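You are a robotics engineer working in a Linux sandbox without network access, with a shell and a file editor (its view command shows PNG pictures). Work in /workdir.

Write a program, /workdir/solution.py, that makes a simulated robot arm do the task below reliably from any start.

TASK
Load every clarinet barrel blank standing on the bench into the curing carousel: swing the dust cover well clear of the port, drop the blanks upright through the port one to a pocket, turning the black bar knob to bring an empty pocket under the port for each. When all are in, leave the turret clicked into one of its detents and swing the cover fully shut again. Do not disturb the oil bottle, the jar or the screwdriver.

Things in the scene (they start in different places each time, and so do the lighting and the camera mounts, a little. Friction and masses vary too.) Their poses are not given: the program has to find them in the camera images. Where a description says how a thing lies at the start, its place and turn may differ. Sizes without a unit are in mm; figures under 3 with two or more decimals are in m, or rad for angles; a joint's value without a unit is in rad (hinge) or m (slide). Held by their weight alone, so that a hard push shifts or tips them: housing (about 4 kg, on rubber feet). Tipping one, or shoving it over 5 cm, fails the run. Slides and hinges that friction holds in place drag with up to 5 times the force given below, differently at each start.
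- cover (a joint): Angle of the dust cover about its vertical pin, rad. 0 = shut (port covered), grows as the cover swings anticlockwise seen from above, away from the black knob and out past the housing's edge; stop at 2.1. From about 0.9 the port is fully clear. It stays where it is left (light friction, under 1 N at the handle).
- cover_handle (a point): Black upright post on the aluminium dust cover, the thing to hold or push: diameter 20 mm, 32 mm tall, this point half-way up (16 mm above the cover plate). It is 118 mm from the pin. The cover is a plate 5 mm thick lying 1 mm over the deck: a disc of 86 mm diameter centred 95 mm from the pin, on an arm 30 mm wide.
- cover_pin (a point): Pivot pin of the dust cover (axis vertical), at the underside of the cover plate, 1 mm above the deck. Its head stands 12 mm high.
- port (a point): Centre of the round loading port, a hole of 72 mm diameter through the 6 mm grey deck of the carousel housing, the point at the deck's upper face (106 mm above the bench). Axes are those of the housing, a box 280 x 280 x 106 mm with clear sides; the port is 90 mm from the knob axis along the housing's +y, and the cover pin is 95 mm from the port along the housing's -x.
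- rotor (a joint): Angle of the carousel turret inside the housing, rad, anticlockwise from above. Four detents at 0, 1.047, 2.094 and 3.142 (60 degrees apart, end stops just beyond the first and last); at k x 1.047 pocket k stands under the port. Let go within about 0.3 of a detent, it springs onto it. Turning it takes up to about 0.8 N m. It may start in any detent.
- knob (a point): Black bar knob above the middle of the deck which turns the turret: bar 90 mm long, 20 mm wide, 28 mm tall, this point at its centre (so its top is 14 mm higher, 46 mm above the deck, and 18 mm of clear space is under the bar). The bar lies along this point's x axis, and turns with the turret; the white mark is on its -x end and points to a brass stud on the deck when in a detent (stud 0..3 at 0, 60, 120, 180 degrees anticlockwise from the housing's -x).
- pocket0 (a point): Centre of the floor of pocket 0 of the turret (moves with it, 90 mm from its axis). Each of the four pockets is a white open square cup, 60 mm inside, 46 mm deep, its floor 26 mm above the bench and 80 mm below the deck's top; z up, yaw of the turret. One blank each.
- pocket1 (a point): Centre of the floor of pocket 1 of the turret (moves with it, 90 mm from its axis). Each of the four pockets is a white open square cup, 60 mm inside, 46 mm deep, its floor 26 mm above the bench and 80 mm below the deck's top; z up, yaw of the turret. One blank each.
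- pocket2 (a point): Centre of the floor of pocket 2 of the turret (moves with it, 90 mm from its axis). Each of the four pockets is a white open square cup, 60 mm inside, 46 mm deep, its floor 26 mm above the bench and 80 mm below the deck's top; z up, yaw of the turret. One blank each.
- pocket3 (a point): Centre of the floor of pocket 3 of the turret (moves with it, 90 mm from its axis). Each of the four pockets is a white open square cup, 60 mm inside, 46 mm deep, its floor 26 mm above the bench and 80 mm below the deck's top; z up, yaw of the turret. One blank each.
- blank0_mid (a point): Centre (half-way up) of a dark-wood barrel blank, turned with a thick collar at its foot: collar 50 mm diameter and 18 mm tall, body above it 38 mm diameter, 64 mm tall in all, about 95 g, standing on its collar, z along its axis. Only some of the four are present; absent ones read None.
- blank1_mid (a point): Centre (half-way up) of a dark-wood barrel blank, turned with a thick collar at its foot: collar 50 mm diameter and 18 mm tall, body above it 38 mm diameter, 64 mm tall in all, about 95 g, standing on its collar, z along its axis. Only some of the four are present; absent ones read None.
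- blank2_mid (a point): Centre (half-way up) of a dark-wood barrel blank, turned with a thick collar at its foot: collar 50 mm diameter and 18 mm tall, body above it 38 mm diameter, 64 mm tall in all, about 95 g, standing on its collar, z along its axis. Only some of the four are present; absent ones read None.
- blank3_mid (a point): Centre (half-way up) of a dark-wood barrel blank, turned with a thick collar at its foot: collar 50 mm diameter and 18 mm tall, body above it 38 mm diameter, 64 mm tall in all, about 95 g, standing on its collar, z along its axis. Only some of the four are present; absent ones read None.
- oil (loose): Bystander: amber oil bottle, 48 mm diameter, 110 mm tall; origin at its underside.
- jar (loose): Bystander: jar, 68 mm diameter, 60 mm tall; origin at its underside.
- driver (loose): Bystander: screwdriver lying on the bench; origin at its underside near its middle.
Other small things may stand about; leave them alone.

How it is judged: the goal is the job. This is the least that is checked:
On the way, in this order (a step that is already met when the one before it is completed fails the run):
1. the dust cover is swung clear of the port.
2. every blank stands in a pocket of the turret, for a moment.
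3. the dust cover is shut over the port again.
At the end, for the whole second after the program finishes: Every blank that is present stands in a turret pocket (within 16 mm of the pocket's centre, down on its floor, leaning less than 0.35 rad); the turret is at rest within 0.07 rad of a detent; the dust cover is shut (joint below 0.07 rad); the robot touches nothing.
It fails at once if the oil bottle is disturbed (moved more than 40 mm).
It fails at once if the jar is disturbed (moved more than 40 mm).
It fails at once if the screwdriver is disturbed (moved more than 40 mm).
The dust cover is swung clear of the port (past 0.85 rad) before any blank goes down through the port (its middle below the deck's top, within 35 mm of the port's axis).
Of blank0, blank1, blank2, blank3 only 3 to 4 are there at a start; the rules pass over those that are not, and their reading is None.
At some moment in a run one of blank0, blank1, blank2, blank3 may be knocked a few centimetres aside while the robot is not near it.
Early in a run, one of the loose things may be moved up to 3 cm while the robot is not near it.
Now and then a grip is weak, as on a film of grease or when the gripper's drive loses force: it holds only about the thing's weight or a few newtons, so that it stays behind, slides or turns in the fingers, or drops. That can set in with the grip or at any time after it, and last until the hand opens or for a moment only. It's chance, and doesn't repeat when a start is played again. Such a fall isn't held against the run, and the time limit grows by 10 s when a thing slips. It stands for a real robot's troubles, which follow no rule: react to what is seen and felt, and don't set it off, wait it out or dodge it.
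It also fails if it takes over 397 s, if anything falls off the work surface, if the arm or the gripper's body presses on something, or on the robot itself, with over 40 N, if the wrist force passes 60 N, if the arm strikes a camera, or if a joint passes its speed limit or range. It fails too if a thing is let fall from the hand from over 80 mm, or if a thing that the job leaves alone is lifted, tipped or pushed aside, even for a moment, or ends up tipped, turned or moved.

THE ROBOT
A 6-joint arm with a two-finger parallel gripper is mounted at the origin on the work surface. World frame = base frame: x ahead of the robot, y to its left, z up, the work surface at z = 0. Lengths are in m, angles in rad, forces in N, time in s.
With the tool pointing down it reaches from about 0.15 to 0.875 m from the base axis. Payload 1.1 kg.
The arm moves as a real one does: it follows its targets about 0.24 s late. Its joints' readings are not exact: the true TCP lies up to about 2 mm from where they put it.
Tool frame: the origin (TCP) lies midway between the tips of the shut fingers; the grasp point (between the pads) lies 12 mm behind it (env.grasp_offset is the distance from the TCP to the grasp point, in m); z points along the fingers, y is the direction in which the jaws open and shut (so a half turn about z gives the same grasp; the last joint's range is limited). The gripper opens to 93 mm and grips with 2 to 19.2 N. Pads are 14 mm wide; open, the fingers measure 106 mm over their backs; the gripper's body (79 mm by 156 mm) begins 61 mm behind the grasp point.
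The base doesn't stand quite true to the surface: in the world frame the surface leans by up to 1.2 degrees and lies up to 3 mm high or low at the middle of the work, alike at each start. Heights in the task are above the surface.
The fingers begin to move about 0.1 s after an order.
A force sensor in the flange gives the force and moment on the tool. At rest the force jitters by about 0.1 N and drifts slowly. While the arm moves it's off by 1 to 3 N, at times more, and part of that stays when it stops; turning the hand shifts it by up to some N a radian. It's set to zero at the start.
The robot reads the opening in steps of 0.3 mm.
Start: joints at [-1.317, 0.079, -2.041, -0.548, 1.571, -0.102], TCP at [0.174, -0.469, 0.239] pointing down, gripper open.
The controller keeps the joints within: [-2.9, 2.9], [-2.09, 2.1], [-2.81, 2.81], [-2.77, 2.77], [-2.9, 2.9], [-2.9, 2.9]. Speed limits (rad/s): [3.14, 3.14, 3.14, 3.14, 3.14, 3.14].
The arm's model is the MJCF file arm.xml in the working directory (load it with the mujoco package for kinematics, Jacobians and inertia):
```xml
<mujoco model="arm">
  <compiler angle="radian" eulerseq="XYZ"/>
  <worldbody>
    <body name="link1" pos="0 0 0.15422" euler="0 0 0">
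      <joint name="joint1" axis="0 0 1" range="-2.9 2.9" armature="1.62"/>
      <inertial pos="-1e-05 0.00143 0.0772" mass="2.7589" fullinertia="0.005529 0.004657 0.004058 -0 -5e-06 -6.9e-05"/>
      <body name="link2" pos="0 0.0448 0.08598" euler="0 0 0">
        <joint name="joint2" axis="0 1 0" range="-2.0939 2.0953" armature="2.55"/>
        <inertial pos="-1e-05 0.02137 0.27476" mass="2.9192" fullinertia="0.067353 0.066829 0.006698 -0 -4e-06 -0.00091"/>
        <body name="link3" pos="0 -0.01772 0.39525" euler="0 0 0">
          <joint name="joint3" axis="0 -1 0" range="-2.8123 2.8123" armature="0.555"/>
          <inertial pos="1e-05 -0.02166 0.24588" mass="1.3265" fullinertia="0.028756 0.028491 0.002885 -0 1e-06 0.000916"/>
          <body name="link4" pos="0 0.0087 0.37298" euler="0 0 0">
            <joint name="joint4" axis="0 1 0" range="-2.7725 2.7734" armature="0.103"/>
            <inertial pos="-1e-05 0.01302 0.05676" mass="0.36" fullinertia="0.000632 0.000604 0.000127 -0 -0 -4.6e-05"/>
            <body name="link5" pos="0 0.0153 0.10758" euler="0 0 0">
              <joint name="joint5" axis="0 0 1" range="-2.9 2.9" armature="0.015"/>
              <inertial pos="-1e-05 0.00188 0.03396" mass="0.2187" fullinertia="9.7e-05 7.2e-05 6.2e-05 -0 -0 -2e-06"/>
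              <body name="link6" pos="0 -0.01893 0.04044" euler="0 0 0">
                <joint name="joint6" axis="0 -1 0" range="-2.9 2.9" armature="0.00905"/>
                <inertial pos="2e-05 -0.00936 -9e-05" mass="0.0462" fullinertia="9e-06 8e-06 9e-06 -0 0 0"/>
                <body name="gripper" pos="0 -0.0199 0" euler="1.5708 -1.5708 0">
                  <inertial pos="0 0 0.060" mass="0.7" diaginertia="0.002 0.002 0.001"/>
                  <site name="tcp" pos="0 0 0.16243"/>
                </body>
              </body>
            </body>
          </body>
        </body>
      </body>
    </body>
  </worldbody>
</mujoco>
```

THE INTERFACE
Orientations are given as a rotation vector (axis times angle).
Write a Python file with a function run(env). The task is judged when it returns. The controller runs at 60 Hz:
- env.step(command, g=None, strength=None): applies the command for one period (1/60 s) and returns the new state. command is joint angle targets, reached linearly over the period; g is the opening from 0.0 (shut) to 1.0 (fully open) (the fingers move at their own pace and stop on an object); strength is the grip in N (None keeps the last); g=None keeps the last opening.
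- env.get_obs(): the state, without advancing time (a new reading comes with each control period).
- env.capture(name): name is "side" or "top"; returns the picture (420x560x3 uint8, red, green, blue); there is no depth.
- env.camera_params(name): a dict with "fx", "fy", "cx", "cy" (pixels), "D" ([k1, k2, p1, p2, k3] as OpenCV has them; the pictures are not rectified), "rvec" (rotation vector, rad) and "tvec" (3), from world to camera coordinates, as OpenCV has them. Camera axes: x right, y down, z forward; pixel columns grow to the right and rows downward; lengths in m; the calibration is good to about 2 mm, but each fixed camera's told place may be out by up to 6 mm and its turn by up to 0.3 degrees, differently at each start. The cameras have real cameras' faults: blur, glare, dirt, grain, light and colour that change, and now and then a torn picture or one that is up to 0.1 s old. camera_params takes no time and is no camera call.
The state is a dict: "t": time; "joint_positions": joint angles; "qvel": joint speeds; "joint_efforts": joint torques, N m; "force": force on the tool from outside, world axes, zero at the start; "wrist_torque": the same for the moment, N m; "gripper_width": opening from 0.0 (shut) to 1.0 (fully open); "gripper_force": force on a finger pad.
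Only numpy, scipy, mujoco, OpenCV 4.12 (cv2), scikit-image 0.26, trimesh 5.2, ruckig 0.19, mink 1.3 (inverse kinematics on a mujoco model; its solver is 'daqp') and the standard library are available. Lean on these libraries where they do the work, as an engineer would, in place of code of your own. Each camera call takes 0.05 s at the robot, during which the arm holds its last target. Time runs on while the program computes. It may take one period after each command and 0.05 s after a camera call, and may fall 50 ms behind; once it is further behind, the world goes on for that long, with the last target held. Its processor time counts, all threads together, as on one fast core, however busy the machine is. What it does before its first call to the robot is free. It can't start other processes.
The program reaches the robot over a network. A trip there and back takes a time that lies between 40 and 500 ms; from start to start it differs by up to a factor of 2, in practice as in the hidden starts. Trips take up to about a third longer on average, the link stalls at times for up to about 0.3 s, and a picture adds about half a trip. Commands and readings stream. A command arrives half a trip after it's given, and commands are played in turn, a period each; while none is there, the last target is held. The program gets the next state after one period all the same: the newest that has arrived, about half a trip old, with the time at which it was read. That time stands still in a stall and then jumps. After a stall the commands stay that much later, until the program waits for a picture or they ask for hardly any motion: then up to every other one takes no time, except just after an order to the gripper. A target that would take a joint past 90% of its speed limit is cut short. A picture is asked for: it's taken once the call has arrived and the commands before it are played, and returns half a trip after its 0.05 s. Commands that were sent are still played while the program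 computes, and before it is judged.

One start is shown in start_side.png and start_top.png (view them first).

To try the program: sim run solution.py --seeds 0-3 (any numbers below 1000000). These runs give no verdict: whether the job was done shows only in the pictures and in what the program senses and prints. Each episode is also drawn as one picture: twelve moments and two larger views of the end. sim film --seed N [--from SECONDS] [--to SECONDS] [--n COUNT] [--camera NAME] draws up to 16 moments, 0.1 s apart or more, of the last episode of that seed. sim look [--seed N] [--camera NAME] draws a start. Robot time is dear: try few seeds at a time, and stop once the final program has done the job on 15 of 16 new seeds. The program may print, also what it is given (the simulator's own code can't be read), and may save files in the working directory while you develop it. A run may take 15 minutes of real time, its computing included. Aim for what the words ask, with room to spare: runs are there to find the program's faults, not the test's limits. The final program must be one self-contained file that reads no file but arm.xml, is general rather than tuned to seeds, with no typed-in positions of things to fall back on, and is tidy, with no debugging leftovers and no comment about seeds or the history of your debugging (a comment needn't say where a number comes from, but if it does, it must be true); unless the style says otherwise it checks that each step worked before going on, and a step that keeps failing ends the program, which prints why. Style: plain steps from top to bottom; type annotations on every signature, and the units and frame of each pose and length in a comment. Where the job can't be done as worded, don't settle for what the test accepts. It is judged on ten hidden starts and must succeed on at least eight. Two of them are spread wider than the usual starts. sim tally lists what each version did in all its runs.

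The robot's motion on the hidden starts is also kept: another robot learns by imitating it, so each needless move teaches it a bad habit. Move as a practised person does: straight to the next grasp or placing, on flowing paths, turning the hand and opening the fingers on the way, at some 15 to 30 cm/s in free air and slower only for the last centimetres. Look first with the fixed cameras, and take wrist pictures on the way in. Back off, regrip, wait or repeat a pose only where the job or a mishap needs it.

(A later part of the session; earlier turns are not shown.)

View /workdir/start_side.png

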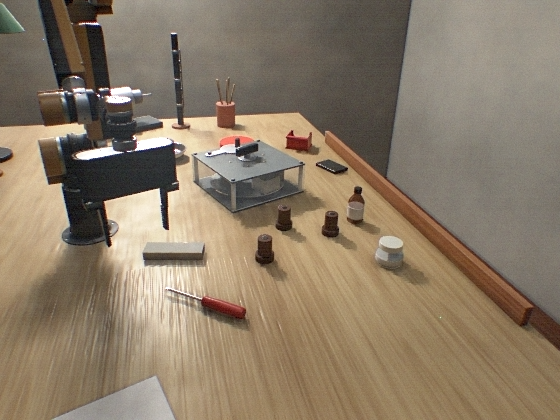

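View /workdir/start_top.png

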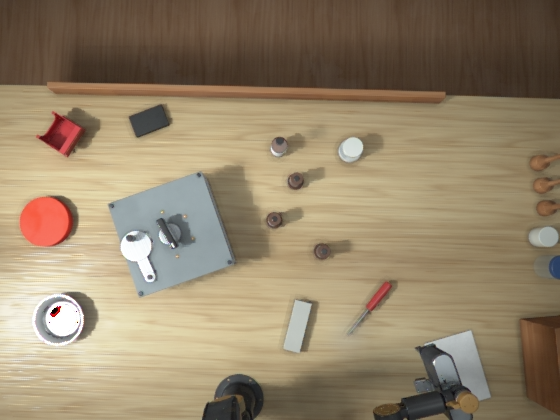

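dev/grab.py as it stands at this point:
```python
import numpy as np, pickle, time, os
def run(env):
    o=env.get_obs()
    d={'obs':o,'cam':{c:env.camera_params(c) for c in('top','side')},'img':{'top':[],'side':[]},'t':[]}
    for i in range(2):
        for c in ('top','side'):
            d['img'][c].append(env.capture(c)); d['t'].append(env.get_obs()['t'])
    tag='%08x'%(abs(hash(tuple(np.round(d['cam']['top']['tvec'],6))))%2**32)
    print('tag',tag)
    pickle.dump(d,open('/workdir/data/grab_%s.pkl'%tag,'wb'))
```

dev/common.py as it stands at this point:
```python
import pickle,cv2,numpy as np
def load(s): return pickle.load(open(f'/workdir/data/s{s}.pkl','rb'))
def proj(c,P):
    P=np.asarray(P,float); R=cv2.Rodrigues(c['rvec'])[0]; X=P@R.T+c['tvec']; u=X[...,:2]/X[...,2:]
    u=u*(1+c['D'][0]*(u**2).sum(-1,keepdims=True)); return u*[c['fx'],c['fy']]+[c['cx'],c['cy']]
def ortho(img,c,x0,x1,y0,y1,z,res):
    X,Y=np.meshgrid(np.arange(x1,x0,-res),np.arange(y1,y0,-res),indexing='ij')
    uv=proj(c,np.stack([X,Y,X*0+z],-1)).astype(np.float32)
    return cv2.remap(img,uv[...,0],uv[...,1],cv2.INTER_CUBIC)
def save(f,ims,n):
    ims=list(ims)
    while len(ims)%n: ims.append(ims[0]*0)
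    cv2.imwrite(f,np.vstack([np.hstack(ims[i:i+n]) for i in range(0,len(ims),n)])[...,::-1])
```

```bash
cd /workdir/dev; cat > p1_vision.py <<'E'
"""Load the clarinet barrel blanks into the curing carousel.

Units are m, rad, s and N. Frames:
  world    the robot's base frame.
  bench    the world frame, leaned and lowered so that the work surface is z = 0.
  housing  origin on the bench under the knob's axis, z up, +y towards the port.
  tool     origin at the TCP, z along the fingers, y along the jaws' travel.
A placement is (x, y, yaw) of a thing in the bench frame. A hand pose is (x, y, z, yaw, tilt)
of the TCP in the bench frame: yaw is the heading of the tool's y axis, tilt the turn about that
axis away from pointing down. "Seen" positions are bench positions according to the top camera's
told mounting; HandEye turns them into the positions at which the arm finds them.
"""
import itertools
from collections.abc import Callable
from dataclasses import dataclass
from typing import Any

import cv2
import mink
import mujoco
import numpy as np
from scipy.ndimage import gaussian_filter1d
from scipy.spatial.transform import Rotation

Array = np.ndarray

# The bench frame in the world frame (rad, m), measured by touching the surface.
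BENCH_AXES = Rotation.from_rotvec([0.0007, -0.018, 0.0]).as_matrix()
BENCH_ORIGIN = np.array([0.0, 0.0, -0.0118])

# The carousel (m, housing frame; angles in rad).
DECK_HALF, DECK_TOP = 0.140, 0.106
SCREW_SPACING = 0.260
PORT = np.array([0.0, 0.090])
PORT_RADIUS = 0.036
POCKET_FLOOR, POCKET_RIM = 0.026, 0.072
PIN = np.array([-0.095, 0.090])
HANDLE_ARM, HANDLE_RADIUS, HANDLE_TOP = 0.118, 0.010, 0.144
KNOB_RADIUS, KNOB_HALF_WIDTH, KNOB_TOP = 0.046, 0.010, 0.152
DETENTS = np.arange(4) * np.pi / 3

# Turned things as stacked sections: (lower z, its radius, upper z, its radius), m from the foot.
BLANK_HEIGHT, BODY_RADIUS, COLLAR_RADIUS, COLLAR_HEIGHT = 0.064, 0.019, 0.025, 0.018
BLANK_SECTIONS = ((0.0, COLLAR_RADIUS, COLLAR_HEIGHT, COLLAR_RADIUS),
                  (COLLAR_HEIGHT, BODY_RADIUS, BLANK_HEIGHT, BODY_RADIUS))
BOTTLE_SECTIONS = ((0.0, 0.024, 0.070, 0.024), (0.070, 0.024, 0.092, 0.010),
                   (0.092, 0.011, 0.110, 0.011))
JAR_SECTIONS = ((0.0, 0.034, 0.040, 0.034), (0.040, 0.030, 0.060, 0.030))

# The hand (m, tool frame).
FULL_OPENING, PAD_HALF_WIDTH = 0.093, 0.007
LID_HEIGHT, LID_RADIUS, LID_HALF_SPAN = 0.161, 0.019, 0.0565  # light plate on the gripper's back


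class Failure(Exception):
    """A step that cannot be completed."""


# ---------------------------------------------------------------------------------- geometry

def heading(angle: float) -> Array:
    """Unit vector (x, y) at an angle (rad) from the x axis."""
    return np.array([np.cos(angle), np.sin(angle)])


def ring(centre: Array | tuple[float, ...], radius: float, count: int) -> Array:
    """Points (m) on a level circle round a centre (x, y, z), in the centre's frame."""
    angles = np.arange(count) * 2 * np.pi / count
    return centre + radius * np.c_[np.cos(angles), np.sin(angles), np.zeros(count)]


def lattice(*axes: Array | tuple[float, ...]) -> Array:
    """Every combination of the values along the axes, one to a row."""
    return np.stack(np.meshgrid(*axes, indexing="ij"), -1).reshape(-1, len(axes)).astype(float)


def placed(points: Array, placements: Array) -> Array:
    """Points (n x 3, m, own frame) at each of m placements: m x n x 3, in the outer frame."""
    x, y, yaw = np.atleast_2d(placements).T[:, :, None]
    cos, sin = np.cos(yaw), np.sin(yaw)
    return np.stack([x + cos * points[:, 0] - sin * points[:, 1],
                     y + sin * points[:, 0] + cos * points[:, 1],
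                     0 * x + points[:, 2]], -1)


def on_housing(housing: Array, point: Array) -> Array:
    """Bench (x, y) of a point (x, y) of the housing frame, m."""
    return housing[:2] + point[0] * heading(housing[2]) + point[1] * heading(housing[2] + np.pi / 2)


def beyond_deck(housing: Array, points: Array) -> Array:
    """How far (m) bench points lie outside the housing's walls; negative over the deck."""
    axes = np.c_[heading(housing[2]), heading(housing[2] + np.pi / 2)]
    return np.abs((points[..., :2] - housing[:2]) @ axes).max(-1) - DECK_HALF


def turned(sections: tuple[tuple[float, ...], ...]) -> Array:
    """Corner points (section x point x 3, m) of a turned thing with its foot at the origin."""
    return np.array([np.vstack([ring((0, 0, low), low_radius, 24), ring((0, 0, up), up_radius, 24)])
                     for low, low_radius, up, up_radius in sections])


def climb(score: Callable[[Array], Array], start: Array, step: Array | float) -> tuple[Array, float]:
    """The nearest peak of a score that rates many rows of parameters at once, and its height."""
    pattern = lattice(*[(0, -1, 1)] * len(start)) * step
    best, halvings = start, 0
    while halvings < 4:
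        scores = score(best + pattern)
        if scores.max() > scores[0] + 1e-6:
            best = best + pattern[scores.argmax()]
        else:
            pattern, halvings = pattern / 2, halvings + 1
    return best, float(scores[0])


# ------------------------------------------------------------------------------------ vision

BLANK, BOTTLE, JAR = turned(BLANK_SECTIONS), turned(BOTTLE_SECTIONS), turned(JAR_SECTIONS)


class Picture:
    """A picture in log brightness, with its camera's told place in the bench frame."""

    def __init__(self, env: Any, name: str) -> None:
        self.colour = cv2.GaussianBlur(np.log(env.capture(name) + np.float32(12)), (0, 0), 0.6)
        self.grey = cv2.transform(self.colour, np.full((1, 3), 1 / 3))
        camera = env.camera_params(name)
        to_camera = Rotation.from_rotvec(camera["rvec"]).as_matrix()
        self.axes = to_camera @ BENCH_AXES
        self.eye = -self.axes.T @ (to_camera @ BENCH_ORIGIN + camera["tvec"])  # m, bench frame
        self.focal = np.array([camera["fx"], camera["fy"]])  # px
        self.centre = np.array([camera["cx"], camera["cy"]])  # px
        self.distortion = np.asarray(camera["D"], float)

    def project(self, points: Array) -> Array:
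        """Pixels of bench points (m)."""
        rays = (points - self.eye) @ self.axes.T
        flat = rays[..., :2] / rays[..., 2:]
        square = flat[..., :1] ** 2 + flat[..., 1:] ** 2
        k1, k2, _, _, k3 = self.distortion
        return flat * (1 + square * (k1 + square * (k2 + square * k3))) * self.focal + self.centre

    def locate(self, pixels: Array, height: float) -> Array:
        """Bench (x, y), m, of pixels (n x 2) that show things at a height (m) over the bench."""
        if len(pixels) == 0:
            return np.zeros((0, 2))
        flat = cv2.undistortPoints(((pixels - self.centre) / self.focal)[:, None], np.eye(3),
                                   self.distortion)[:, 0]
        rays = np.c_[flat, np.ones(len(flat))] @ self.axes
        return (self.eye + rays * (height - self.eye[2]) / rays[:, 2:])[:, :2]

    def sample(self, pixels: Array, layer: Array | None = None) -> Array:
        """Values of a layer (the grey one unless given) at m x n pixels."""
        return cv2.remap(self.grey if layer is None else layer, pixels.astype(np.float32), None,
                         cv2.INTER_CUBIC, borderMode=cv2.BORDER_REPLICATE)

    def contrast(self, light: Array, dark: Array, softness: float = 0.2) -> Array:
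        """For each of m rows of n pairs of bench points, how well the first are lighter: -1..1."""
        step = self.sample(self.project(light)) - self.sample(self.project(dark))
        return agreement(step, softness)


def agreement(steps: Array, softness: float) -> Array:
    """Mean over the last axis of brightness steps, each counting at most 1 however strong."""
    return (steps / np.hypot(steps, softness)).mean(-1)


def peaks(response: Array, spacing: int, threshold: float) -> Array:
    """Pixels (n x 2) of a response's local maxima over a threshold, the highest first."""
    highest = cv2.dilate(response, np.ones((spacing, spacing)))
    rows, columns = np.nonzero((response == highest) & (response > threshold))
    return np.c_[columns, rows][np.argsort(-response[rows, columns])].astype(float)


def outline(picture: Picture, solid: Array) -> tuple[Array, Array]:
    """Pixels along the silhouette of convex sections (m, bench frame), and the outward normals."""
    hulls = [cv2.convexHull(picture.project(part).astype(np.float32))[:, 0] for part in solid]
    rows = []
    for hull in hulls:
        loop = np.vstack([hull, hull[:1]])
        run_length = np.r_[0, np.cumsum(np.linalg.norm(np.diff(loop, axis=0), axis=1))]
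        stations = np.arange(0, run_length[-1], 1.2)
        edge = np.column_stack([np.interp(stations, run_length, axis) for axis in loop.T])
        along = np.roll(edge, -1, 0) - np.roll(edge, 1, 0)
        normals = along[:, ::-1] * [1, -1] / np.linalg.norm(along, axis=1, keepdims=True)
        free = [all(cv2.pointPolygonTest(other, tuple(pixel), False) < 0
                    for other in hulls if other is not hull) for pixel in edge + 0.5 * normals]
        rows.append(np.c_[edge, normals][free])
    return np.vstack(rows)[:, :2], np.vstack(rows)[:, 2:]


def match(picture: Picture, solid: Array, reach: int,
          layer: Array | None = None) -> tuple[Array, float]:
    """Slide a solid's silhouette by up to `reach` px onto a dark shape.

    Returns the level shift (x, y; m, bench frame) and how well the outline agrees, up to 1.
    """
    edge, normals = outline(picture, solid)

    def score(shifts: Array) -> Array:
        pixels = edge + shifts[:, None]
        return agreement(picture.sample(pixels + normals, layer)
                         - picture.sample(pixels - normals, layer), 0.15)

    shifts = lattice(*[np.arange(-reach, reach + 1)] * 2)
    shift, quality = climb(score, shifts[score(shifts).argmax()], 0.5)
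    middle = solid.mean((0, 1))
    return picture.locate(picture.project(middle[None]) + shift, middle[2])[0] - middle[:2], quality


def candidates(top: Picture, solid: Array, threshold: float, layer: Array | None = None) -> Array:
    """Seen (x, y), m, within the arm's reach, of dark shapes like a solid at the origin."""
    smooth = cv2.GaussianBlur(top.grey if layer is None else layer, (0, 0), 1.0)
    slopes = [cv2.Sobel(smooth, -1, *order, scale=0.25) for order in ((1, 0), (0, 1))]
    steepness = np.sqrt(slopes[0] ** 2 + slopes[1] ** 2 + 0.08 ** 2)
    anchor = np.r_[top.eye[:2], solid[..., 2].mean()]
    edge, normals = outline(top, solid + anchor * [1, 1, 0])
    cells = np.rint(edge - top.project(anchor)).astype(int) + 20
    response = np.zeros_like(smooth)
    for slope, weights in zip(slopes, normals.T):
        kernel = np.zeros((41, 41), np.float32)
        np.add.at(kernel, (cells[:, 1], cells[:, 0]), weights / len(edge))
        response += cv2.filter2D(slope / steepness, -1, kernel)
    spots = top.locate(peaks(response, 9, threshold), anchor[2])
    distance = np.linalg.norm(spots, axis=1)
    return spots[(distance > 0.17) & (distance < 0.9) & (spots[:, 0] > 0.05)]


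def housing_score(top: Picture, placements: Array) -> Array:
    """How well the deck's edges, its corner screws and the cover's pin fit placements, up to 2."""
    heads = [*lattice(*[(-SCREW_SPACING / 2, SCREW_SPACING / 2)] * 2, (DECK_TOP + 0.002,)),
             (*PIN, DECK_TOP + 0.013)]
    on, round_about = (placed(np.vstack([ring(head, radius, 8) for head in heads]), placements)
                       for radius in (0.002, 0.008))
    sides = lattice((0,), (0,), np.arange(4) * np.pi / 2)
    colours = []
    for half in (DECK_HALF - 0.003, DECK_HALF + 0.003):
        border = placed(lattice(np.linspace(-0.11, 0.11, 12), (half,), (DECK_TOP,)), sides)
        colours.append(top.sample(top.project(placed(border.reshape(-1, 3), placements)), top.colour))
    edges = agreement(np.linalg.norm(colours[0] - colours[1], axis=-1), 0.2)
    return top.contrast(round_about, on) + edges


def fit_housing(top: Picture, guess: Array) -> tuple[Array, float]:
    """The housing's seen placement near a guess, and its score."""
    return climb(lambda rows: housing_score(top, rows), guess, np.array([0.002, 0.002, 0.01]))


def find_housing(top: Picture) -> tuple[Array, float]:
    """The housing's seen placement and its score, from pairs of dark dots a deck's side apart."""
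    dots = cv2.GaussianBlur(top.grey, (0, 0), 2.6) - cv2.GaussianBlur(top.grey, (0, 0), 1.2)
    spots = top.locate(peaks(dots, 5, 0.006), DECK_TOP)
    spots = spots[(np.linalg.norm(spots, axis=1) < 1.0) & (spots[:, 0] > 0.1)][:400]
    spans = spots[:, None] - spots[None]
    first, second = np.nonzero(np.abs(np.linalg.norm(spans, axis=-1) - SCREW_SPACING) < 0.005)
    if len(first) == 0:
        return np.zeros(3), 0.0
    sides = spans[first, second]
    guesses = np.c_[(spots[first] + spots[second] + sides[:, ::-1] * [-1, 1]) / 2,
                    np.arctan2(sides[:, 1], sides[:, 0])]
    guesses = guesses[np.argsort(-housing_score(top, guesses))[:6]]
    guesses = np.vstack([guesses + [0, 0, quarter * np.pi / 2] for quarter in range(4)])
    housing, score = fit_housing(top, guesses[housing_score(top, guesses).argmax()])
    housing[2] = np.angle(np.exp(1j * housing[2]))
    return housing, score


def read_knob(top: Picture, housing: Array) -> tuple[float, float]:
    """The turret's angle (rad) from the dark bar and its white mark, and a score up to 2."""
    angles = np.arange(-0.3, 3.45, 0.005)
    placements = housing + lattice((0,), (0,), angles)
    along = np.r_[-0.040:-0.019:0.005, 0.020:0.041:0.005]
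    bar, beside = (placed(lattice(along, (-half, half), (KNOB_TOP - 0.002,)), placements)
                   for half in (KNOB_HALF_WIDTH - 0.003, KNOB_HALF_WIDTH + 0.004))
    mark = lattice(np.linspace(-0.039, -0.027, 4), (0,), (KNOB_TOP,))
    scores = top.contrast(beside, bar) + top.contrast(
        placed(mark, placements), placed(mark * [-1, 1, 1], placements), 0.5)
    return float(angles[scores.argmax()]), float(scores.max())


def read_cover(top: Picture, housing: Array) -> tuple[float, float]:
    """The cover's angle (rad) from its dark handle and the rim of its disc, and a score up to 2."""
    angles = np.arange(-0.05, 2.15, 0.005)
    placements = np.r_[on_housing(housing, PIN), housing[2]] + lattice((0,), (0,), angles)
    handle, round_about = (placed(ring((HANDLE_ARM, 0, HANDLE_TOP - 0.008), radius, 12), placements)
                           for radius in (0.005, 0.018))
    inner, outer = (top.sample(top.project(placed(ring((0.095, 0, DECK_TOP + 0.006), radius, 36),
                                                  placements)), top.colour)
                    for radius in (0.040, 0.046))
    scores = top.contrast(round_about, handle) + agreement(np.linalg.norm(inner - outer, axis=-1), 0.3)
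    return float(angles[scores.argmax()]), float(scores.max())


def find_standing(top: Picture, housing: Array) -> list[tuple[Array, float]]:
    """Seen feet (x, y, z; m) of what looks from above like a blank on the bench, with scores."""
    found = []
    for spot in candidates(top, BLANK, 0.4)[:20]:
        if beyond_deck(housing, spot) > 0.01:
            shift, score = match(top, BLANK + np.r_[spot, 0], 2)
            foot = np.r_[spot + shift, 0]
            if score > 0.6 and all(np.linalg.norm(foot - other) > 0.03 for other, _ in found):
                found.append((foot, score))
    return found


def bottle_score(side: Picture, foot: Array) -> float:
    """How much the side camera sees a bottle at a foot (m, bench frame): outline and pale label."""
    shift, score = match(side, BOTTLE + foot, 4)
    facing = np.r_[side.eye[:2] - foot[:2], 0] / np.linalg.norm(side.eye[:2] - foot[:2])
    axis = foot + np.r_[shift, 0] + lattice((0,), (0,), np.linspace(0, 0.025, 5))
    label, neck = axis + 0.024 * facing + [0, 0, 0.025], axis + 0.012 * facing + [0, 0, 0.080]
    return score + 0.3 * float(side.contrast(label[None], neck[None], 0.3)[0])


def find_blanks(top: Picture, side: Picture, housing: Array) -> list[Array]:
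    """Seen feet (x, y, z; m) of the blanks that both cameras see standing on the bench."""
    blanks = []
    for foot, from_above in find_standing(top, housing):
        from_aside = match(side, BLANK + foot, 4)[1]
        if from_above + from_aside > 1.35 and bottle_score(side, foot) < from_aside + 0.2:
            blanks.append(foot)
    return blanks


def find_bystanders(top: Picture, side: Picture, housing: Array, blanks: list[Array]) -> list[Array]:
    """The bottle and the jar as upright cylinders (seen x, y, radius, height; m)."""
    def free(spots: Array) -> list[Array]:
        return [np.r_[spot, 0] for spot in spots if beyond_deck(housing, spot) > 0.02
                and all(np.linalg.norm(spot - foot[:2]) > 0.04 for foot in blanks)]

    found = []
    caps = free(candidates(top, BOTTLE[2:], 0.3))[:25]
    scores = [bottle_score(side, foot) for foot in caps]
    if scores and max(scores) > 0.6:
        found.append(np.r_[caps[int(np.argmax(scores))][:2], 0.024, 0.110])
    lack_of_blue = -top.colour[..., 2]
    for foot in free(candidates(top, JAR[1:], 0.4, lack_of_blue))[:3]:
        shift, score = match(top, JAR[1:] + foot, 2, lack_of_blue)
        if score > 0.5:
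            found.append(np.r_[foot[:2] + shift, 0.034, 0.060])
    return found


def find_lid(top: Picture, tcp: Array, axes: Array, wrist: Array) -> tuple[Array, float]:
    """How far (x, y; m, bench frame) from its known place the gripper's lid is seen, and a score.

    tcp and axes give the tool frame in the bench frame; wrist holds bench points along the links
    that hide part of the lid.
    """
    def border(radius: float) -> Array:
        end = ring((0, LID_HALF_SPAN, -LID_HEIGHT), radius, 28)[:15]
        sides = lattice((-radius, radius), np.linspace(0.02, 0.05, 5), (-LID_HEIGHT,))
        half = np.vstack([end, sides])
        return np.vstack([half, half * [1, -1, 1]]) @ axes.T + tcp

    inner, outer = border(LID_RADIUS - 0.002), border(LID_RADIUS + 0.002)
    pixels = top.project(outer)
    hidden = top.locate(top.project(wrist), outer[:, 2].mean())
    shown = (np.linalg.norm(inner[:, None, :2] - hidden, axis=-1).min(1) > 0.032) \
        & ((pixels > 6) & (pixels < np.array(top.grey.shape[::-1]) - 7)).all(1)
    if shown.sum() < 12:
        return np.zeros(2), 0.0

    def score(shifts: Array) -> Array:
        moves = np.c_[shifts, np.zeros(len(shifts))][:, None]
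        return top.contrast(inner[shown] + moves, outer[shown] + moves, 0.3)

    shifts = lattice(*[np.linspace(-0.015, 0.015, 21)] * 2)
    return climb(score, shifts[score(shifts).argmax()], 0.0008)


class HandEye:
    """The top camera's error across the bench, learnt from where it sees the hand."""

    def __init__(self, eye: Array) -> None:
        self.eye = eye  # m, bench frame
        self.points: list[Array] = []  # where the lid was (x, y, z; m, bench frame)
        self.errors: list[Array] = []  # seen minus true (x, y; m)

    def covariance(self, first: list[Array], second: list[Array]) -> Array:
        """Covariance (m^2) of the errors at two sets of points: a misplaced camera, and a rest."""
        def modes(point: Array) -> Array:
            ray = point - self.eye
            moves = np.c_[0.003 * np.eye(3), 0.0026 * np.cross(np.eye(3), ray).T]
            return moves[:2] - np.outer(ray[:2] / ray[2], moves[2])

        gaps = np.linalg.norm(np.array(first)[:, None] - np.array(second), axis=-1)
        rest = np.kron(0.0008 ** 2 * np.exp(-0.5 * (gaps / 0.3) ** 2), np.eye(2))
        return np.vstack([modes(p) for p in first]) @ np.vstack([modes(p) for p in second]).T + rest

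    def error_at(self, point: Array) -> Array:
        """Expected seen minus true (x, y; m) at a bench point."""
        if not self.points:
            return np.zeros(2)
        known = self.covariance(self.points, self.points) + 0.0007 ** 2 * np.eye(2 * len(self.points))
        return self.covariance([point], self.points) @ np.linalg.solve(known, np.hstack(self.errors))

    def add(self, point: Array, error: Array) -> None:
        """Note a sighting, unless it is at odds with two or more earlier ones."""
        if len(self.points) < 2 or np.linalg.norm(error - self.error_at(point)) < 0.005:
            self.points.append(point)
            self.errors.append(error)

    def true(self, seen: Array, height: float) -> Array:
        """Where the arm finds (x, y; m, bench frame) what is seen at a height (m)."""
        return seen[:2] - self.error_at(np.r_[seen[:2], height])
E
cat > tv.py <<'E'
import sys,time; from common import *
from p1_vision import *
class Fake:
    def __init__(s,d,k=0): s.d=d; s.k=k
    def capture(s,n): return s.d['img'][n][s.k]
    def camera_params(s,n): return s.d['cam'][n]
if __name__=='__main__':
  a,b=map(int,sys.argv[1:3]); ims=[]
  for s in range(a,b):
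   for k in(1,0):
    e=Fake(load(s),k); t=time.process_time(); top,side=Picture(e,'top'),Picture(e,'side'); H,hs=find_housing(top); kn=read_knob(top,H); cv=read_cover(top,H)
    B=find_blanks(top,side,H); O=find_bystanders(top,side,H,B); t=time.process_time()-t
    if k: B1,O1=B,O; continue
    rej=[(round(a_,2),round(match(side,BLANK+f,4)[1],2),round(bottle_score(side,f),2)) for f,a_ in find_standing(top,H) if not any(np.allclose(f,x) for x in B)]
    acc=[(a_,match(side,BLANK+f,4)[1],bottle_score(side,f)) for f,a_ in find_standing(top,H) if any(np.allclose(f,x) for x in B)]
    print(s,'%.2fs H%.2f K%.2f/%.2f C%.2f/%.2f'%(t,hs,*kn,*cv),'n',len(B),len(B1),'O',[int(o[3]*1000) for o in O],len(O1),'min top %.2f sum %.2f bot %.2f'%(min(x[0] for x in acc),min(x[0]+x[1] for x in acc),max(x[2]-x[1] for x in acc)),'rej',rej)
    im=e.capture('top').copy()
    for f in B: cv2.circle(im,tuple(top.project(f+[0,0,.03]).round().astype(int)),13,(0,255,0),1)
    for o in O: cv2.circle(im,tuple(top.project(np.r_[o[:2],o[3]]).round().astype(int)),13,(255,0,0) if o[3]>.1 else (0,0,255),1)
    cv2.circle(im,tuple(top.project(np.r_[on_housing(H,PIN+HANDLE_ARM*heading(cv[0])),.14]).round().astype(int)),6,(255,0,255),1)
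    ims.append(im[110:310,100:420])
  save('/tmp/z.png',ims,6)
E
python tv.py 0 32
```

View /tmp/z.png

```text
0 0.14s H1.52 K0.95/1.54 C0.15/1.60 n 3 3 O [110, 60, 60, 60] 4 min top 0.74 sum 1.62 bot -0.67 rej []
1 0.13s H1.61 K2.90/1.46 C0.13/1.69 n 3 3 O [110, 60, 60] 3 min top 0.89 sum 1.85 bot -0.73 rej [(0.67, 0.68, 1.19), (0.69, 0.26, -0.09)]
2 0.14s H1.73 K1.23/1.63 C0.17/1.65 n 4 4 O [110, 60, 60, 60] 4 min top 0.80 sum 1.44 bot -0.53 rej [(0.67, 0.69, 1.24)]
3 0.13s H1.66 K0.93/1.63 C0.17/1.66 n 4 4 O [110, 60, 60, 60] 4 min top 0.89 sum 1.48 bot -0.08 rej []
4 0.14s H1.70 K2.99/1.64 C0.08/1.64 n 4 4 O [110, 60, 60, 60] 4 min top 0.80 sum 1.54 bot -0.58 rej []
5 0.14s H1.72 K2.32/1.50 C0.08/1.66 n 3 3 O [110, 60, 60, 60] 4 min top 0.92 sum 1.68 bot -0.31 rej []
6 0.14s H1.77 K1.93/1.72 C0.12/1.61 n 3 3 O [110, 60, 60, 60] 4 min top 0.90 sum 1.66 bot -0.57 rej [(0.68, 0.06, 0.16), (0.61, 0.3, 0.27)]
7 0.15s H1.71 K0.85/1.63 C0.18/1.62 n 3 3 O [110, 60, 60, 60] 4 min top 0.89 sum 1.66 bot -0.58 rej [(0.64, 0.26, 0.31)]
8 0.14s H1.78 K1.13/1.56 C0.04/1.82 n 3 3 O [110, 60, 60, 60] 4 min top 0.93 sum 1.73 bot -0.18 rej []
9 0.14s H1.38 K0.14/1.44 C0.02/1.30 n 4 4 O [110, 60, 60] 3 min top 0.91 sum 1.71 bot -0.57 rej []
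10 0.15s H1.68 K1.60/1.66 C0.13/1.63 n 4 4 O [110, 60, 60, 60] 4 min top 0.87 sum 1.56 bot -0.57 rej []
11 0.13s H1.11 K0.16/1.00 C0.05/0.75 n 3 3 O [110, 60, 60] 1 min top 0.81 sum 1.50 bot -0.34 rej []
12 0.13s H1.60 K2.33/1.63 C0.04/1.57 n 4 4 O [110, 60, 60, 60] 4 min top 0.90 sum 1.69 bot -0.68 rej [(0.61, 0.56, 1.21)]
13 0.15s H1.43 K0.10/1.08 C0.15/1.74 n 4 4 O [110, 60, 60, 60] 4 min top 0.88 sum 1.60 bot -0.27 rej []
14 0.14s H1.70 K2.34/1.50 C0.09/1.73 n 3 3 O [110, 60, 60] 4 min top 0.91 sum 1.62 bot -0.62 rej []
15 0.14s H1.54 K0.90/1.50 C0.05/1.65 n 3 3 O [110, 60, 60, 60] 4 min top 0.91 sum 1.53 bot -0.47 rej [(0.69, 0.49, 0.09)]
16 0.13s H1.55 K2.95/1.39 C0.24/1.62 n 4 4 O [110, 60, 60] 3 min top 0.78 sum 1.73 bot -0.73 rej [(0.62, 0.36, 1.14), (0.67, 0.47, 0.59)]
17 0.13s H1.69 K2.08/1.58 C0.17/1.57 n 3 3 O [110, 60, 60, 60] 4 min top 0.86 sum 1.72 bot -0.64 rej [(0.6, 0.12, -0.02), (0.69, 0.58, 0.07)]
18 0.13s H1.31 K2.01/1.38 C0.08/1.27 n 4 4 O [110, 60, 60, 60] 4 min top 0.73 sum 1.57 bot -0.63 rej [(0.61, 0.24, -0.22)]
19 0.13s H1.55 K2.14/1.49 C0.13/1.74 n 3 3 O [110, 60, 60, 60] 4 min top 0.79 sum 1.55 bot -0.49 rej []
20 0.13s H1.61 K2.24/1.50 C0.19/1.51 n 4 4 O [110, 60, 60, 60] 4 min top 0.82 sum 1.66 bot -0.38 rej []
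21 0.14s H1.56 K1.18/1.64 C0.16/1.69 n 4 4 O [110, 60, 60, 60] 4 min top 0.92 sum 1.60 bot -0.04 rej [(0.61, 0.25, 0.35), (0.62, 0.24, -0.26)]
22 0.13s H1.55 K2.27/1.61 C0.24/1.60 n 3 3 O [110, 60, 60, 60] 4 min top 0.83 sum 1.74 bot -0.69 rej [(0.63, 0.09, 0.02), (0.74, 0.56, 1.09)]
23 0.13s H1.62 K0.48/1.50 C0.07/1.79 n 3 3 O [110, 60, 60] 3 min top 0.86 sum 1.72 bot -0.70 rej [(0.62, 0.3, 0.0)]
24 0.13s H1.76 K2.28/1.57 C0.09/1.84 n 3 3 O [110, 60, 60, 60] 4 min top 0.86 sum 1.54 bot -0.61 rej [(0.64, 0.66, 1.19)]
25 0.13s H1.71 K0.18/1.62 C0.01/1.72 n 3 3 O [110, 60, 60, 60] 4 min top 0.93 sum 1.84 bot -0.72 rej []
26 0.13s H1.66 K2.96/1.47 C0.17/1.76 n 4 4 O [110, 60, 60, 60] 4 min top 0.86 sum 1.49 bot -0.54 rej []
27 0.13s H1.65 K0.16/1.59 C0.07/1.65 n 4 4 O [110, 60, 60, 60] 4 min top 0.79 sum 1.59 bot -0.68 rej []
28 0.13s H1.78 K1.21/1.58 C0.04/1.75 n 3 3 O [110, 60, 60, 60] 4 min top 0.87 sum 1.58 bot -0.65 rej []
29 0.14s H1.65 K0.85/1.48 C0.25/1.71 n 3 3 O [110, 60, 60, 60] 4 min top 0.87 sum 1.46 bot -0.38 rej []
30 0.14s H1.73 K0.88/1.70 C0.08/1.77 n 3 3 O [110, 60, 60, 60] 4 min top 0.85 sum 1.54 bot -0.42 rej [(0.65, 0.65, 0.42)]
31 0.15s H1.68 K1.98/1.58 C0.13/1.64 n 4 4 O [110, 60, 60, 60] 4 min top 0.74 sum 1.52 bot -0.59 rej [(0.62, 0.21, 0.12), (0.62, 0.08, -0.07)]
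```

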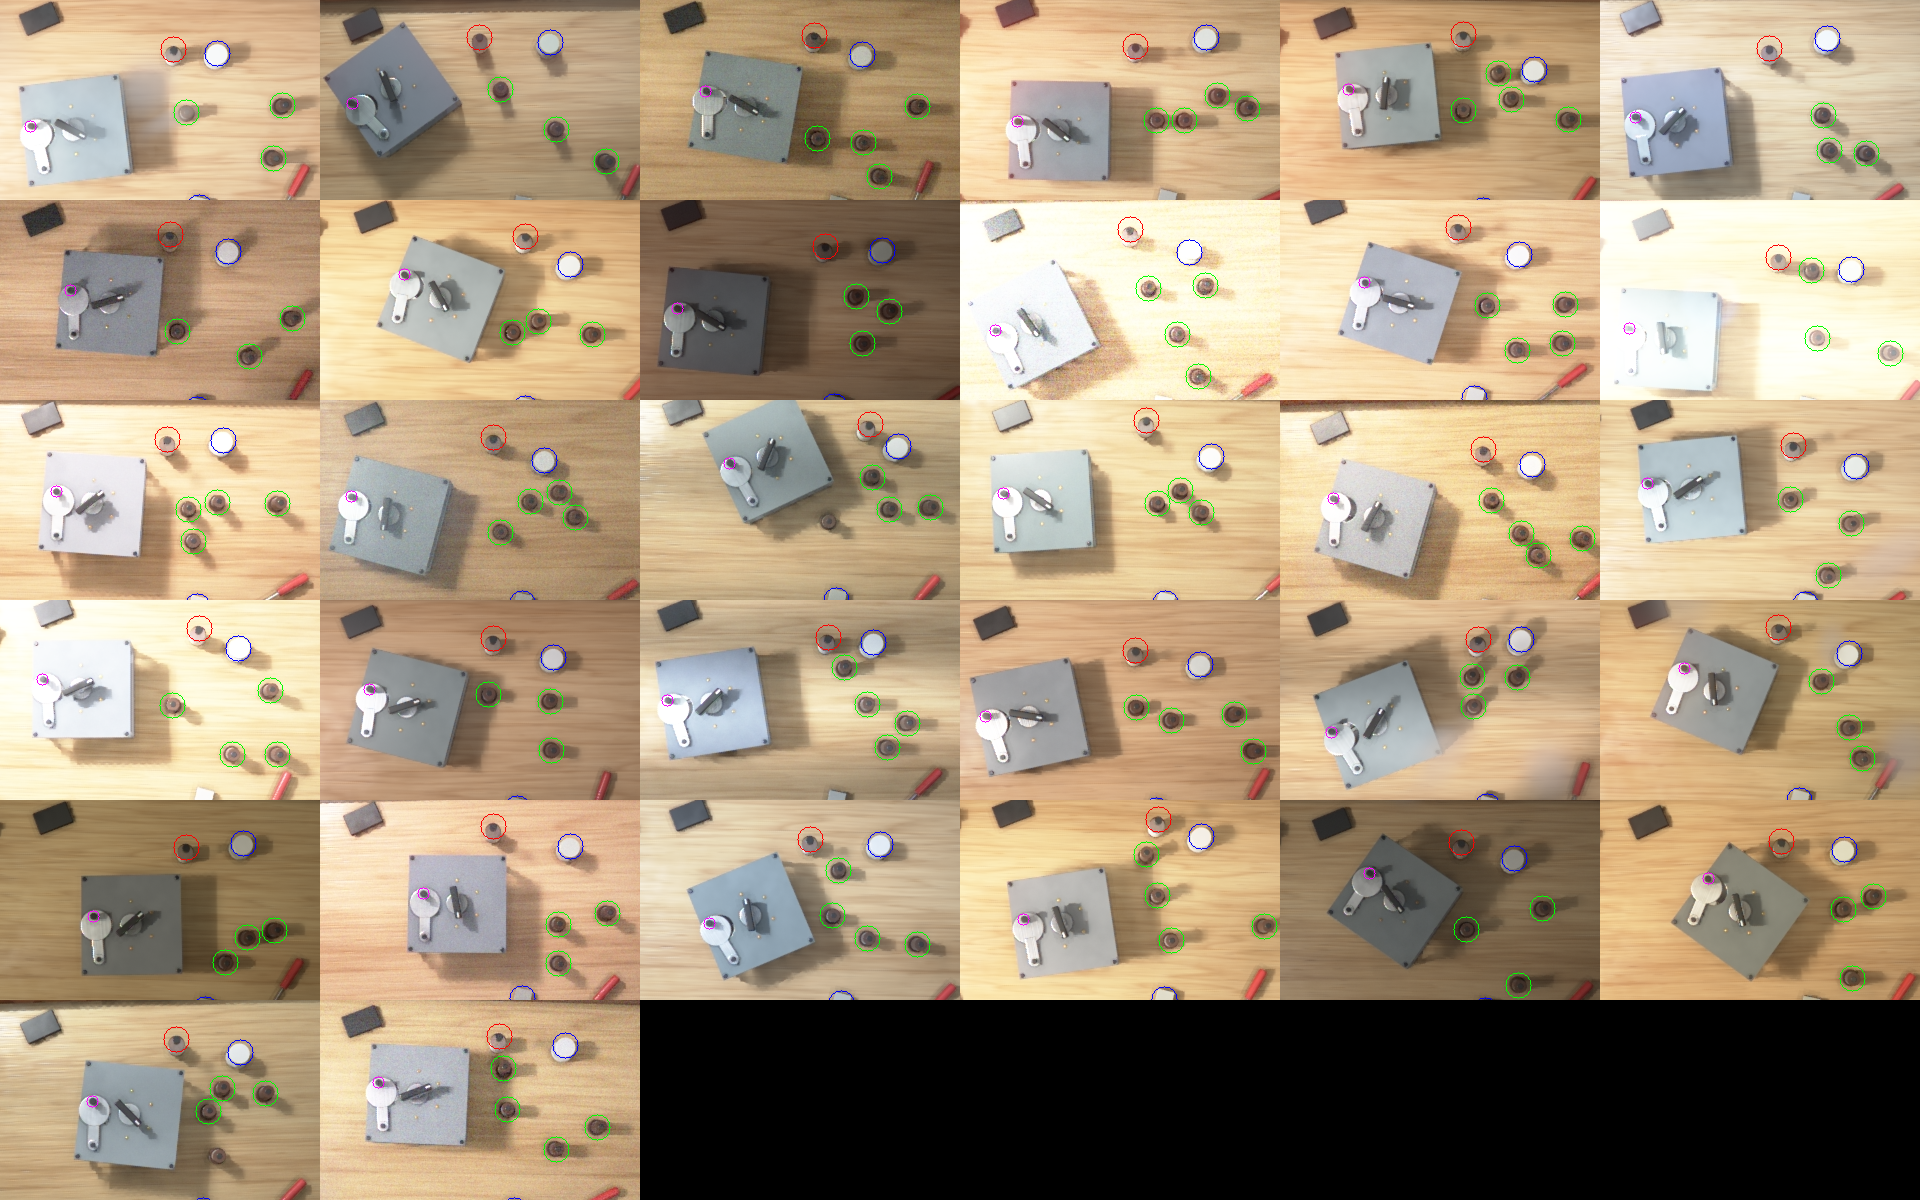

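```bash
cd /workdir; sed -i 's/range(2)/range(1)/' dev/grab.py; sim run dev/grab.py --seeds 32-79 > /tmp/g.txt; python - <<'E'
import re,os
t=open('/tmp/g.txt').read()
for s,tag in re.findall(r'seed (\d+):.*?tag (\w+)',t,re.S): os.rename(f'data/grab_{tag}.pkl',f'data/s{s}.pkl')
E
cd dev; python - <<'E'
from tv import *
ims=[]
for s,x,y in[(14,.5,-.15),(30,.43,-.23),(0,.55,-.17),(18,.41,-.26),(31,.71,-.14),(2,.48,-.11)]:
    e=Fake(load(s)); top,side=Picture(e,'top'),Picture(e,'side')
    u=top.project(np.array([x,y,.03])).astype(int); c=lambda im,u: cv2.resize(im[u[1]-25:u[1]+25,u[0]-25:u[0]+25],None,fx=6,fy=6,interpolation=cv2.INTER_CUBIC)
    n=lambda a: np.repeat(cv2.normalize(a,None,0,255,cv2.NORM_MINMAX).astype(np.uint8)[...,None],3,2)
    C=top.colour
    ims+=[c(e.capture('top'),u),n(c(top.grey,u)),n(c(C[...,0]*.5+C[...,1]*.5-C[...,2],u)),n(c(C[...,0]*.3+C[...,1]*1.2-.8*C[...,2],u)),c(e.capture('side'),side.project(np.array([x,y,.03])).astype(int))]
save('/tmp/z.png',ims,5)
E
```

View /tmp/z.png

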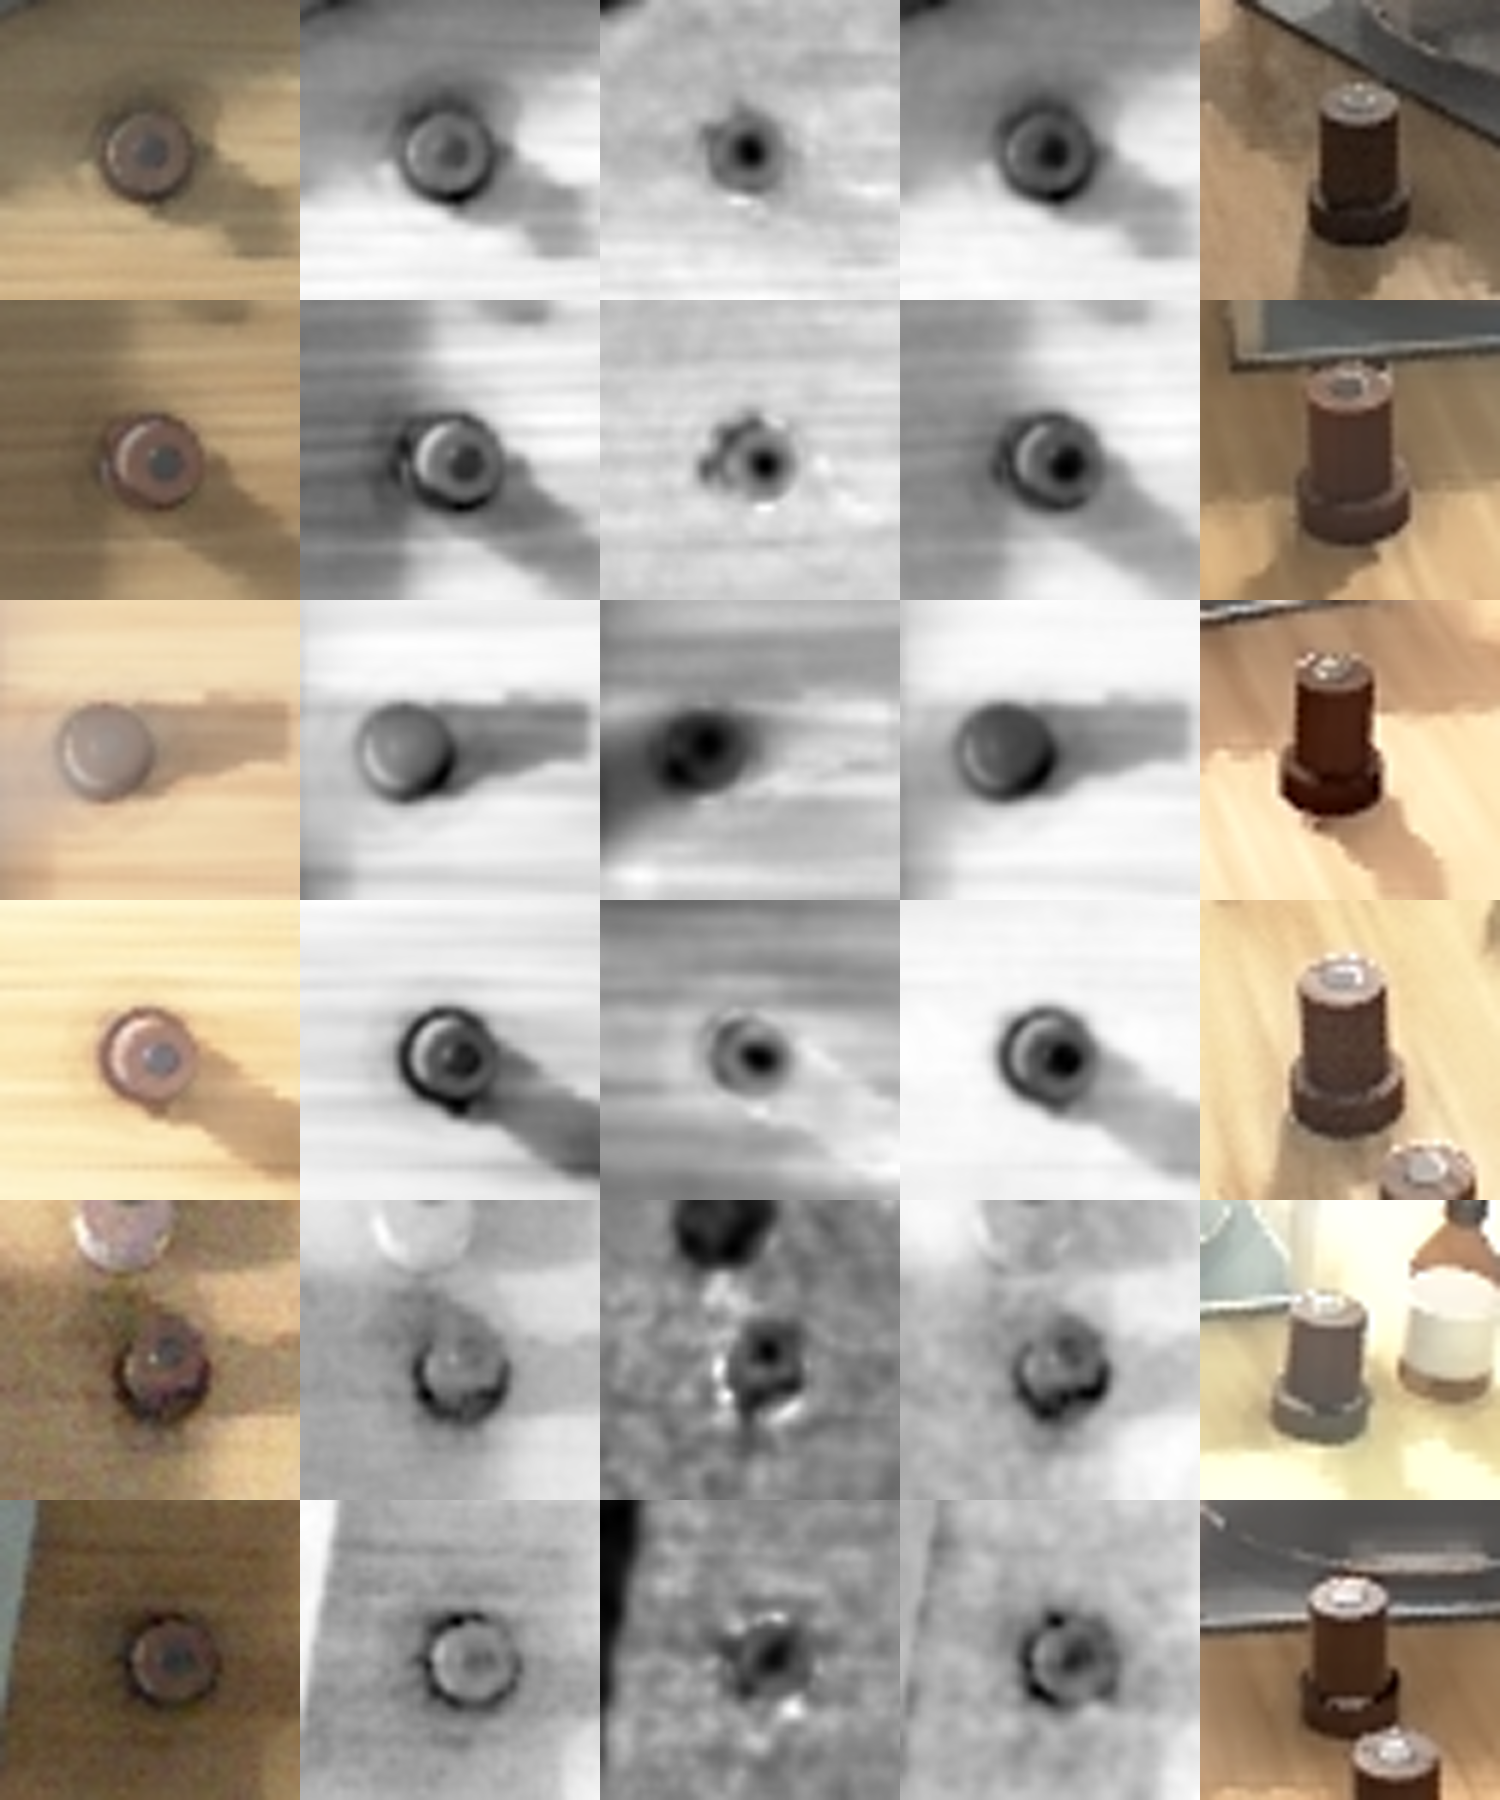

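```bash
cd /workdir/dev; cat > tmix.py <<'E'
from tv import *
D_=[]
for s in range(80):
    e=Fake(load(s)); top,side=Picture(e,'top'),Picture(e,'side'); H,hs=find_housing(top); D_.append((top,side,H,hs))
print('housing min',sorted(round(d[3],2) for d in D_)[:6],'knob',sorted(round(read_knob(d[0],d[2])[1],2) for d in D_)[:6],'cover',sorted(round(read_cover(d[0],d[2])[1],2) for d in D_)[:6])
def feats(top,side,H,mix):
    L=cv2.transform(top.colour,np.array([mix])); out=[]
    for sp in candidates(top,BLANK,.25,L)[:30]:
        if beyond_deck(H,sp)<.01: continue
        sh,a=match(top,BLANK+np.r_[sp,0],2,L); f=np.r_[sp+sh,0]
        if a<.45 or any(np.linalg.norm(f-o[0])<.03 and o[1]>=a for o in out): continue
        out=[o for o in out if np.linalg.norm(f-o[0])>=.03]
        i,o=[top.sample(top.project(ring(f+[0,0,.064],r,12)[None]),L) for r in(.004,.012)]
        out.append((f,a,float(agreement(o-i,.15)[0]),match(side,BLANK+f,4)[1],bottle_score(side,f)))
    return out
GT=None
for mix in[(.3,1.,-.5),(1/3,1/3,1/3),(0,1,0),(.2,1.,-.3),(.3,1.2,-.8),(0,1.4,-.6)]:
    F=[feats(*d[:3],mix) for d in D_]
    if GT is None:
        GT=[[o[0] for o in f if o[1]+o[3]>1.35 and o[4]<o[3]+.2] for f in F]; print([len(g) for g in GT]); pickle.dump(GT,open('../data/GT.pkl','wb'))
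    pos=[];neg=[];miss=0;dev=[]
    for s,(f,g) in enumerate(zip(F,GT)):
        for o in f: (pos if any(np.linalg.norm(o[0]-x)<.012 for x in g) else neg).append((s,*o[0][:2],*o[1:]))
    pos,neg=np.array(pos),np.array(neg); nb=neg[neg[:,6]<neg[:,5]+.2]
    print(mix,'found',len(pos),'of',sum(map(len,GT)),'pos top',np.sort(pos[:,3])[:4].round(2),'neg top',np.sort(nb[:,3])[-4:].round(2),'sum',np.sort(pos[:,3]+pos[:,5])[:4].round(2),np.sort(nb[:,3]+nb[:,5])[-4:].round(2),'bore',np.percentile(pos[:,4],[0,5,50]).round(2))
    if mix==(.3,1.,-.5):
        print(nb[np.argsort(-nb[:,3]-nb[:,5])[:6]].round(2)); print(pos[np.argsort(pos[:,3]+pos[:,5])[:5]].round(2)); print(pos[np.argsort(pos[:,5]-pos[:,6])[:4]].round(2)); b=neg[neg[:,6]>=neg[:,5]+.2]; print(b[np.argsort(-b[:,3]-b[:,5])[:5]].round(2))
E
python tmix.py
```

```text
housing min [1.11, 1.31, 1.33, 1.38, 1.38, 1.4] knob [1.0, 1.08, 1.29, 1.3, 1.3, 1.33] cover [0.75, 1.24, 1.25, 1.27, 1.27, 1.3]
[3, 3, 4, 4, 4, 3, 3, 3, 3, 4, 4, 3, 4, 4, 4, 3, 4, 3, 4, 3, 4, 4, 3, 3, 3, 3, 4, 4, 3, 3, 4, 4, 4, 4, 3, 3, 4, 4, 4, 3, 3, 4, 4, 4, 4, 4, 4, 3, 4, 3, 3, 4, 4, 3, 4, 3, 4, 4, 3, 3, 4, 4, 3, 4, 4, 4, 4, 4, 3, 4, 3, 3, 3, 3, 3, 4, 4, 3, 3, 3]
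(0.3, 1.0, -0.5) found 283 of 283 pos top [0.68 0.7  0.71 0.71] neg top [0.67 0.69 0.72 0.85] sum [1.36 1.37 1.39 1.4 ] [1.24 1.24 1.25 1.32] bore [-0.03  0.49  0.74]
[[ 5.5e+01  5.2e-01 -1.1e-01  8.5e-01  7.1e-01  4.7e-01  2.0e-02]
 [ 2.5e+01  7.4e-01 -1.4e-01  4.6e-01  1.4e-01  7.9e-01  4.0e-01]
 [ 3.0e+01  7.1e-01  5.1e-01  5.9e-01  3.5e-01  6.5e-01  4.2e-01]
 [ 3.0e+00  5.5e-01 -4.5e-01  5.3e-01  4.0e-02  7.1e-01  3.3e-01]
 [ 4.0e+01  1.9e-01  2.3e-01  5.2e-01  3.3e-01  7.0e-01  5.4e-01]
 [ 6.6e+01  4.6e-01 -3.9e-01  4.7e-01  2.9e-01  7.2e-01  5.7e-01]]
[[ 7.8e+01  6.7e-01 -1.1e-01  7.0e-01  8.1e-01  6.6e-01  9.0e-02]
 [ 3.0e+01  4.3e-01 -2.3e-01  6.8e-01  8.1e-01  6.9e-01  8.0e-02]
 [ 7.1e+01  5.0e-01 -3.0e-01  8.7e-01  8.1e-01  5.2e-01  7.0e-02]
 [ 7.2e+01  4.6e-01 -2.1e-01  7.1e-01  7.8e-01  6.9e-01  1.2e-01]
 [ 7.1e+01  4.5e-01 -3.6e-01  8.7e-01  7.6e-01  5.4e-01 -4.0e-02]]
[[63.    0.45 -0.26  0.85  0.54  0.6   0.64]
 [51.    0.64 -0.3   0.88  0.73  0.74  0.73]
 [21.    0.54 -0.22  0.9   0.71  0.67  0.64]
 [32.    0.54 -0.3   0.85  0.74  0.78  0.73]]
[[ 6.70e+01  7.30e-01 -1.20e-01  8.10e-01  8.30e-01  6.40e-01  1.05e+00]
 [ 6.30e+01  6.90e-01 -1.80e-01  8.40e-01  7.60e-01  6.00e-01  1.10e+00]
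 [ 2.00e+00  7.80e-01 -1.00e-01  7.30e-01  8.60e-01  6.90e-01  1.24e+00]
 [ 1.00e+00  7.70e-01 -5.00e-02  7.20e-01  6.20e-01  6.80e-01  1.19e+00]
 [ 5.00e+01  7.60e-01 -1.90e-01  6.70e-01  8.70e-01  6.80e-01  1.22e+00]]
(0.3333333333333333, 0.3333333333333333, 0.3333333333333333) found 280 of 283 pos top [0.66 0.68 0.68 0.73] neg top [0.69 0.71 0.74 0.85] sum [1.34 1.36 1.42 1.43] [1.32 1.33 1.33 1.4 ] bore [-0.46  0.14  0.65]
(0, 1, 0) found 283 of 283 pos top [0.66 0.71 0.73 0.73] neg top [0.7  0.7  0.71 0.88] sum [1.36 1.4  1.4  1.42] [1.32 1.33 1.33 1.35] bore [-0.58 -0.01  0.58]
(0.2, 1.0, -0.3) found 283 of 283 pos top [0.68 0.71 0.72 0.72] neg top [0.68 0.7  0.73 0.87] sum [1.37 1.38 1.4  1.41] [1.29 1.29 1.3  1.34] bore [-0.27  0.34  0.7 ]
(0.3, 1.2, -0.8) found 283 of 283 pos top [0.69 0.71 0.71 0.72] neg top [0.7  0.71 0.71 0.85] sum [1.36 1.38 1.4  1.4 ] [1.2  1.22 1.31 1.43] bore [0.03 0.53 0.77]
(0, 1.4, -0.6) found 283 of 283 pos top [0.72 0.73 0.73 0.74] neg top [0.69 0.71 0.71 0.87] sum [1.4  1.4  1.42 1.42] [1.26 1.26 1.34 1.34] bore [-0.25  0.25  0.66]
```

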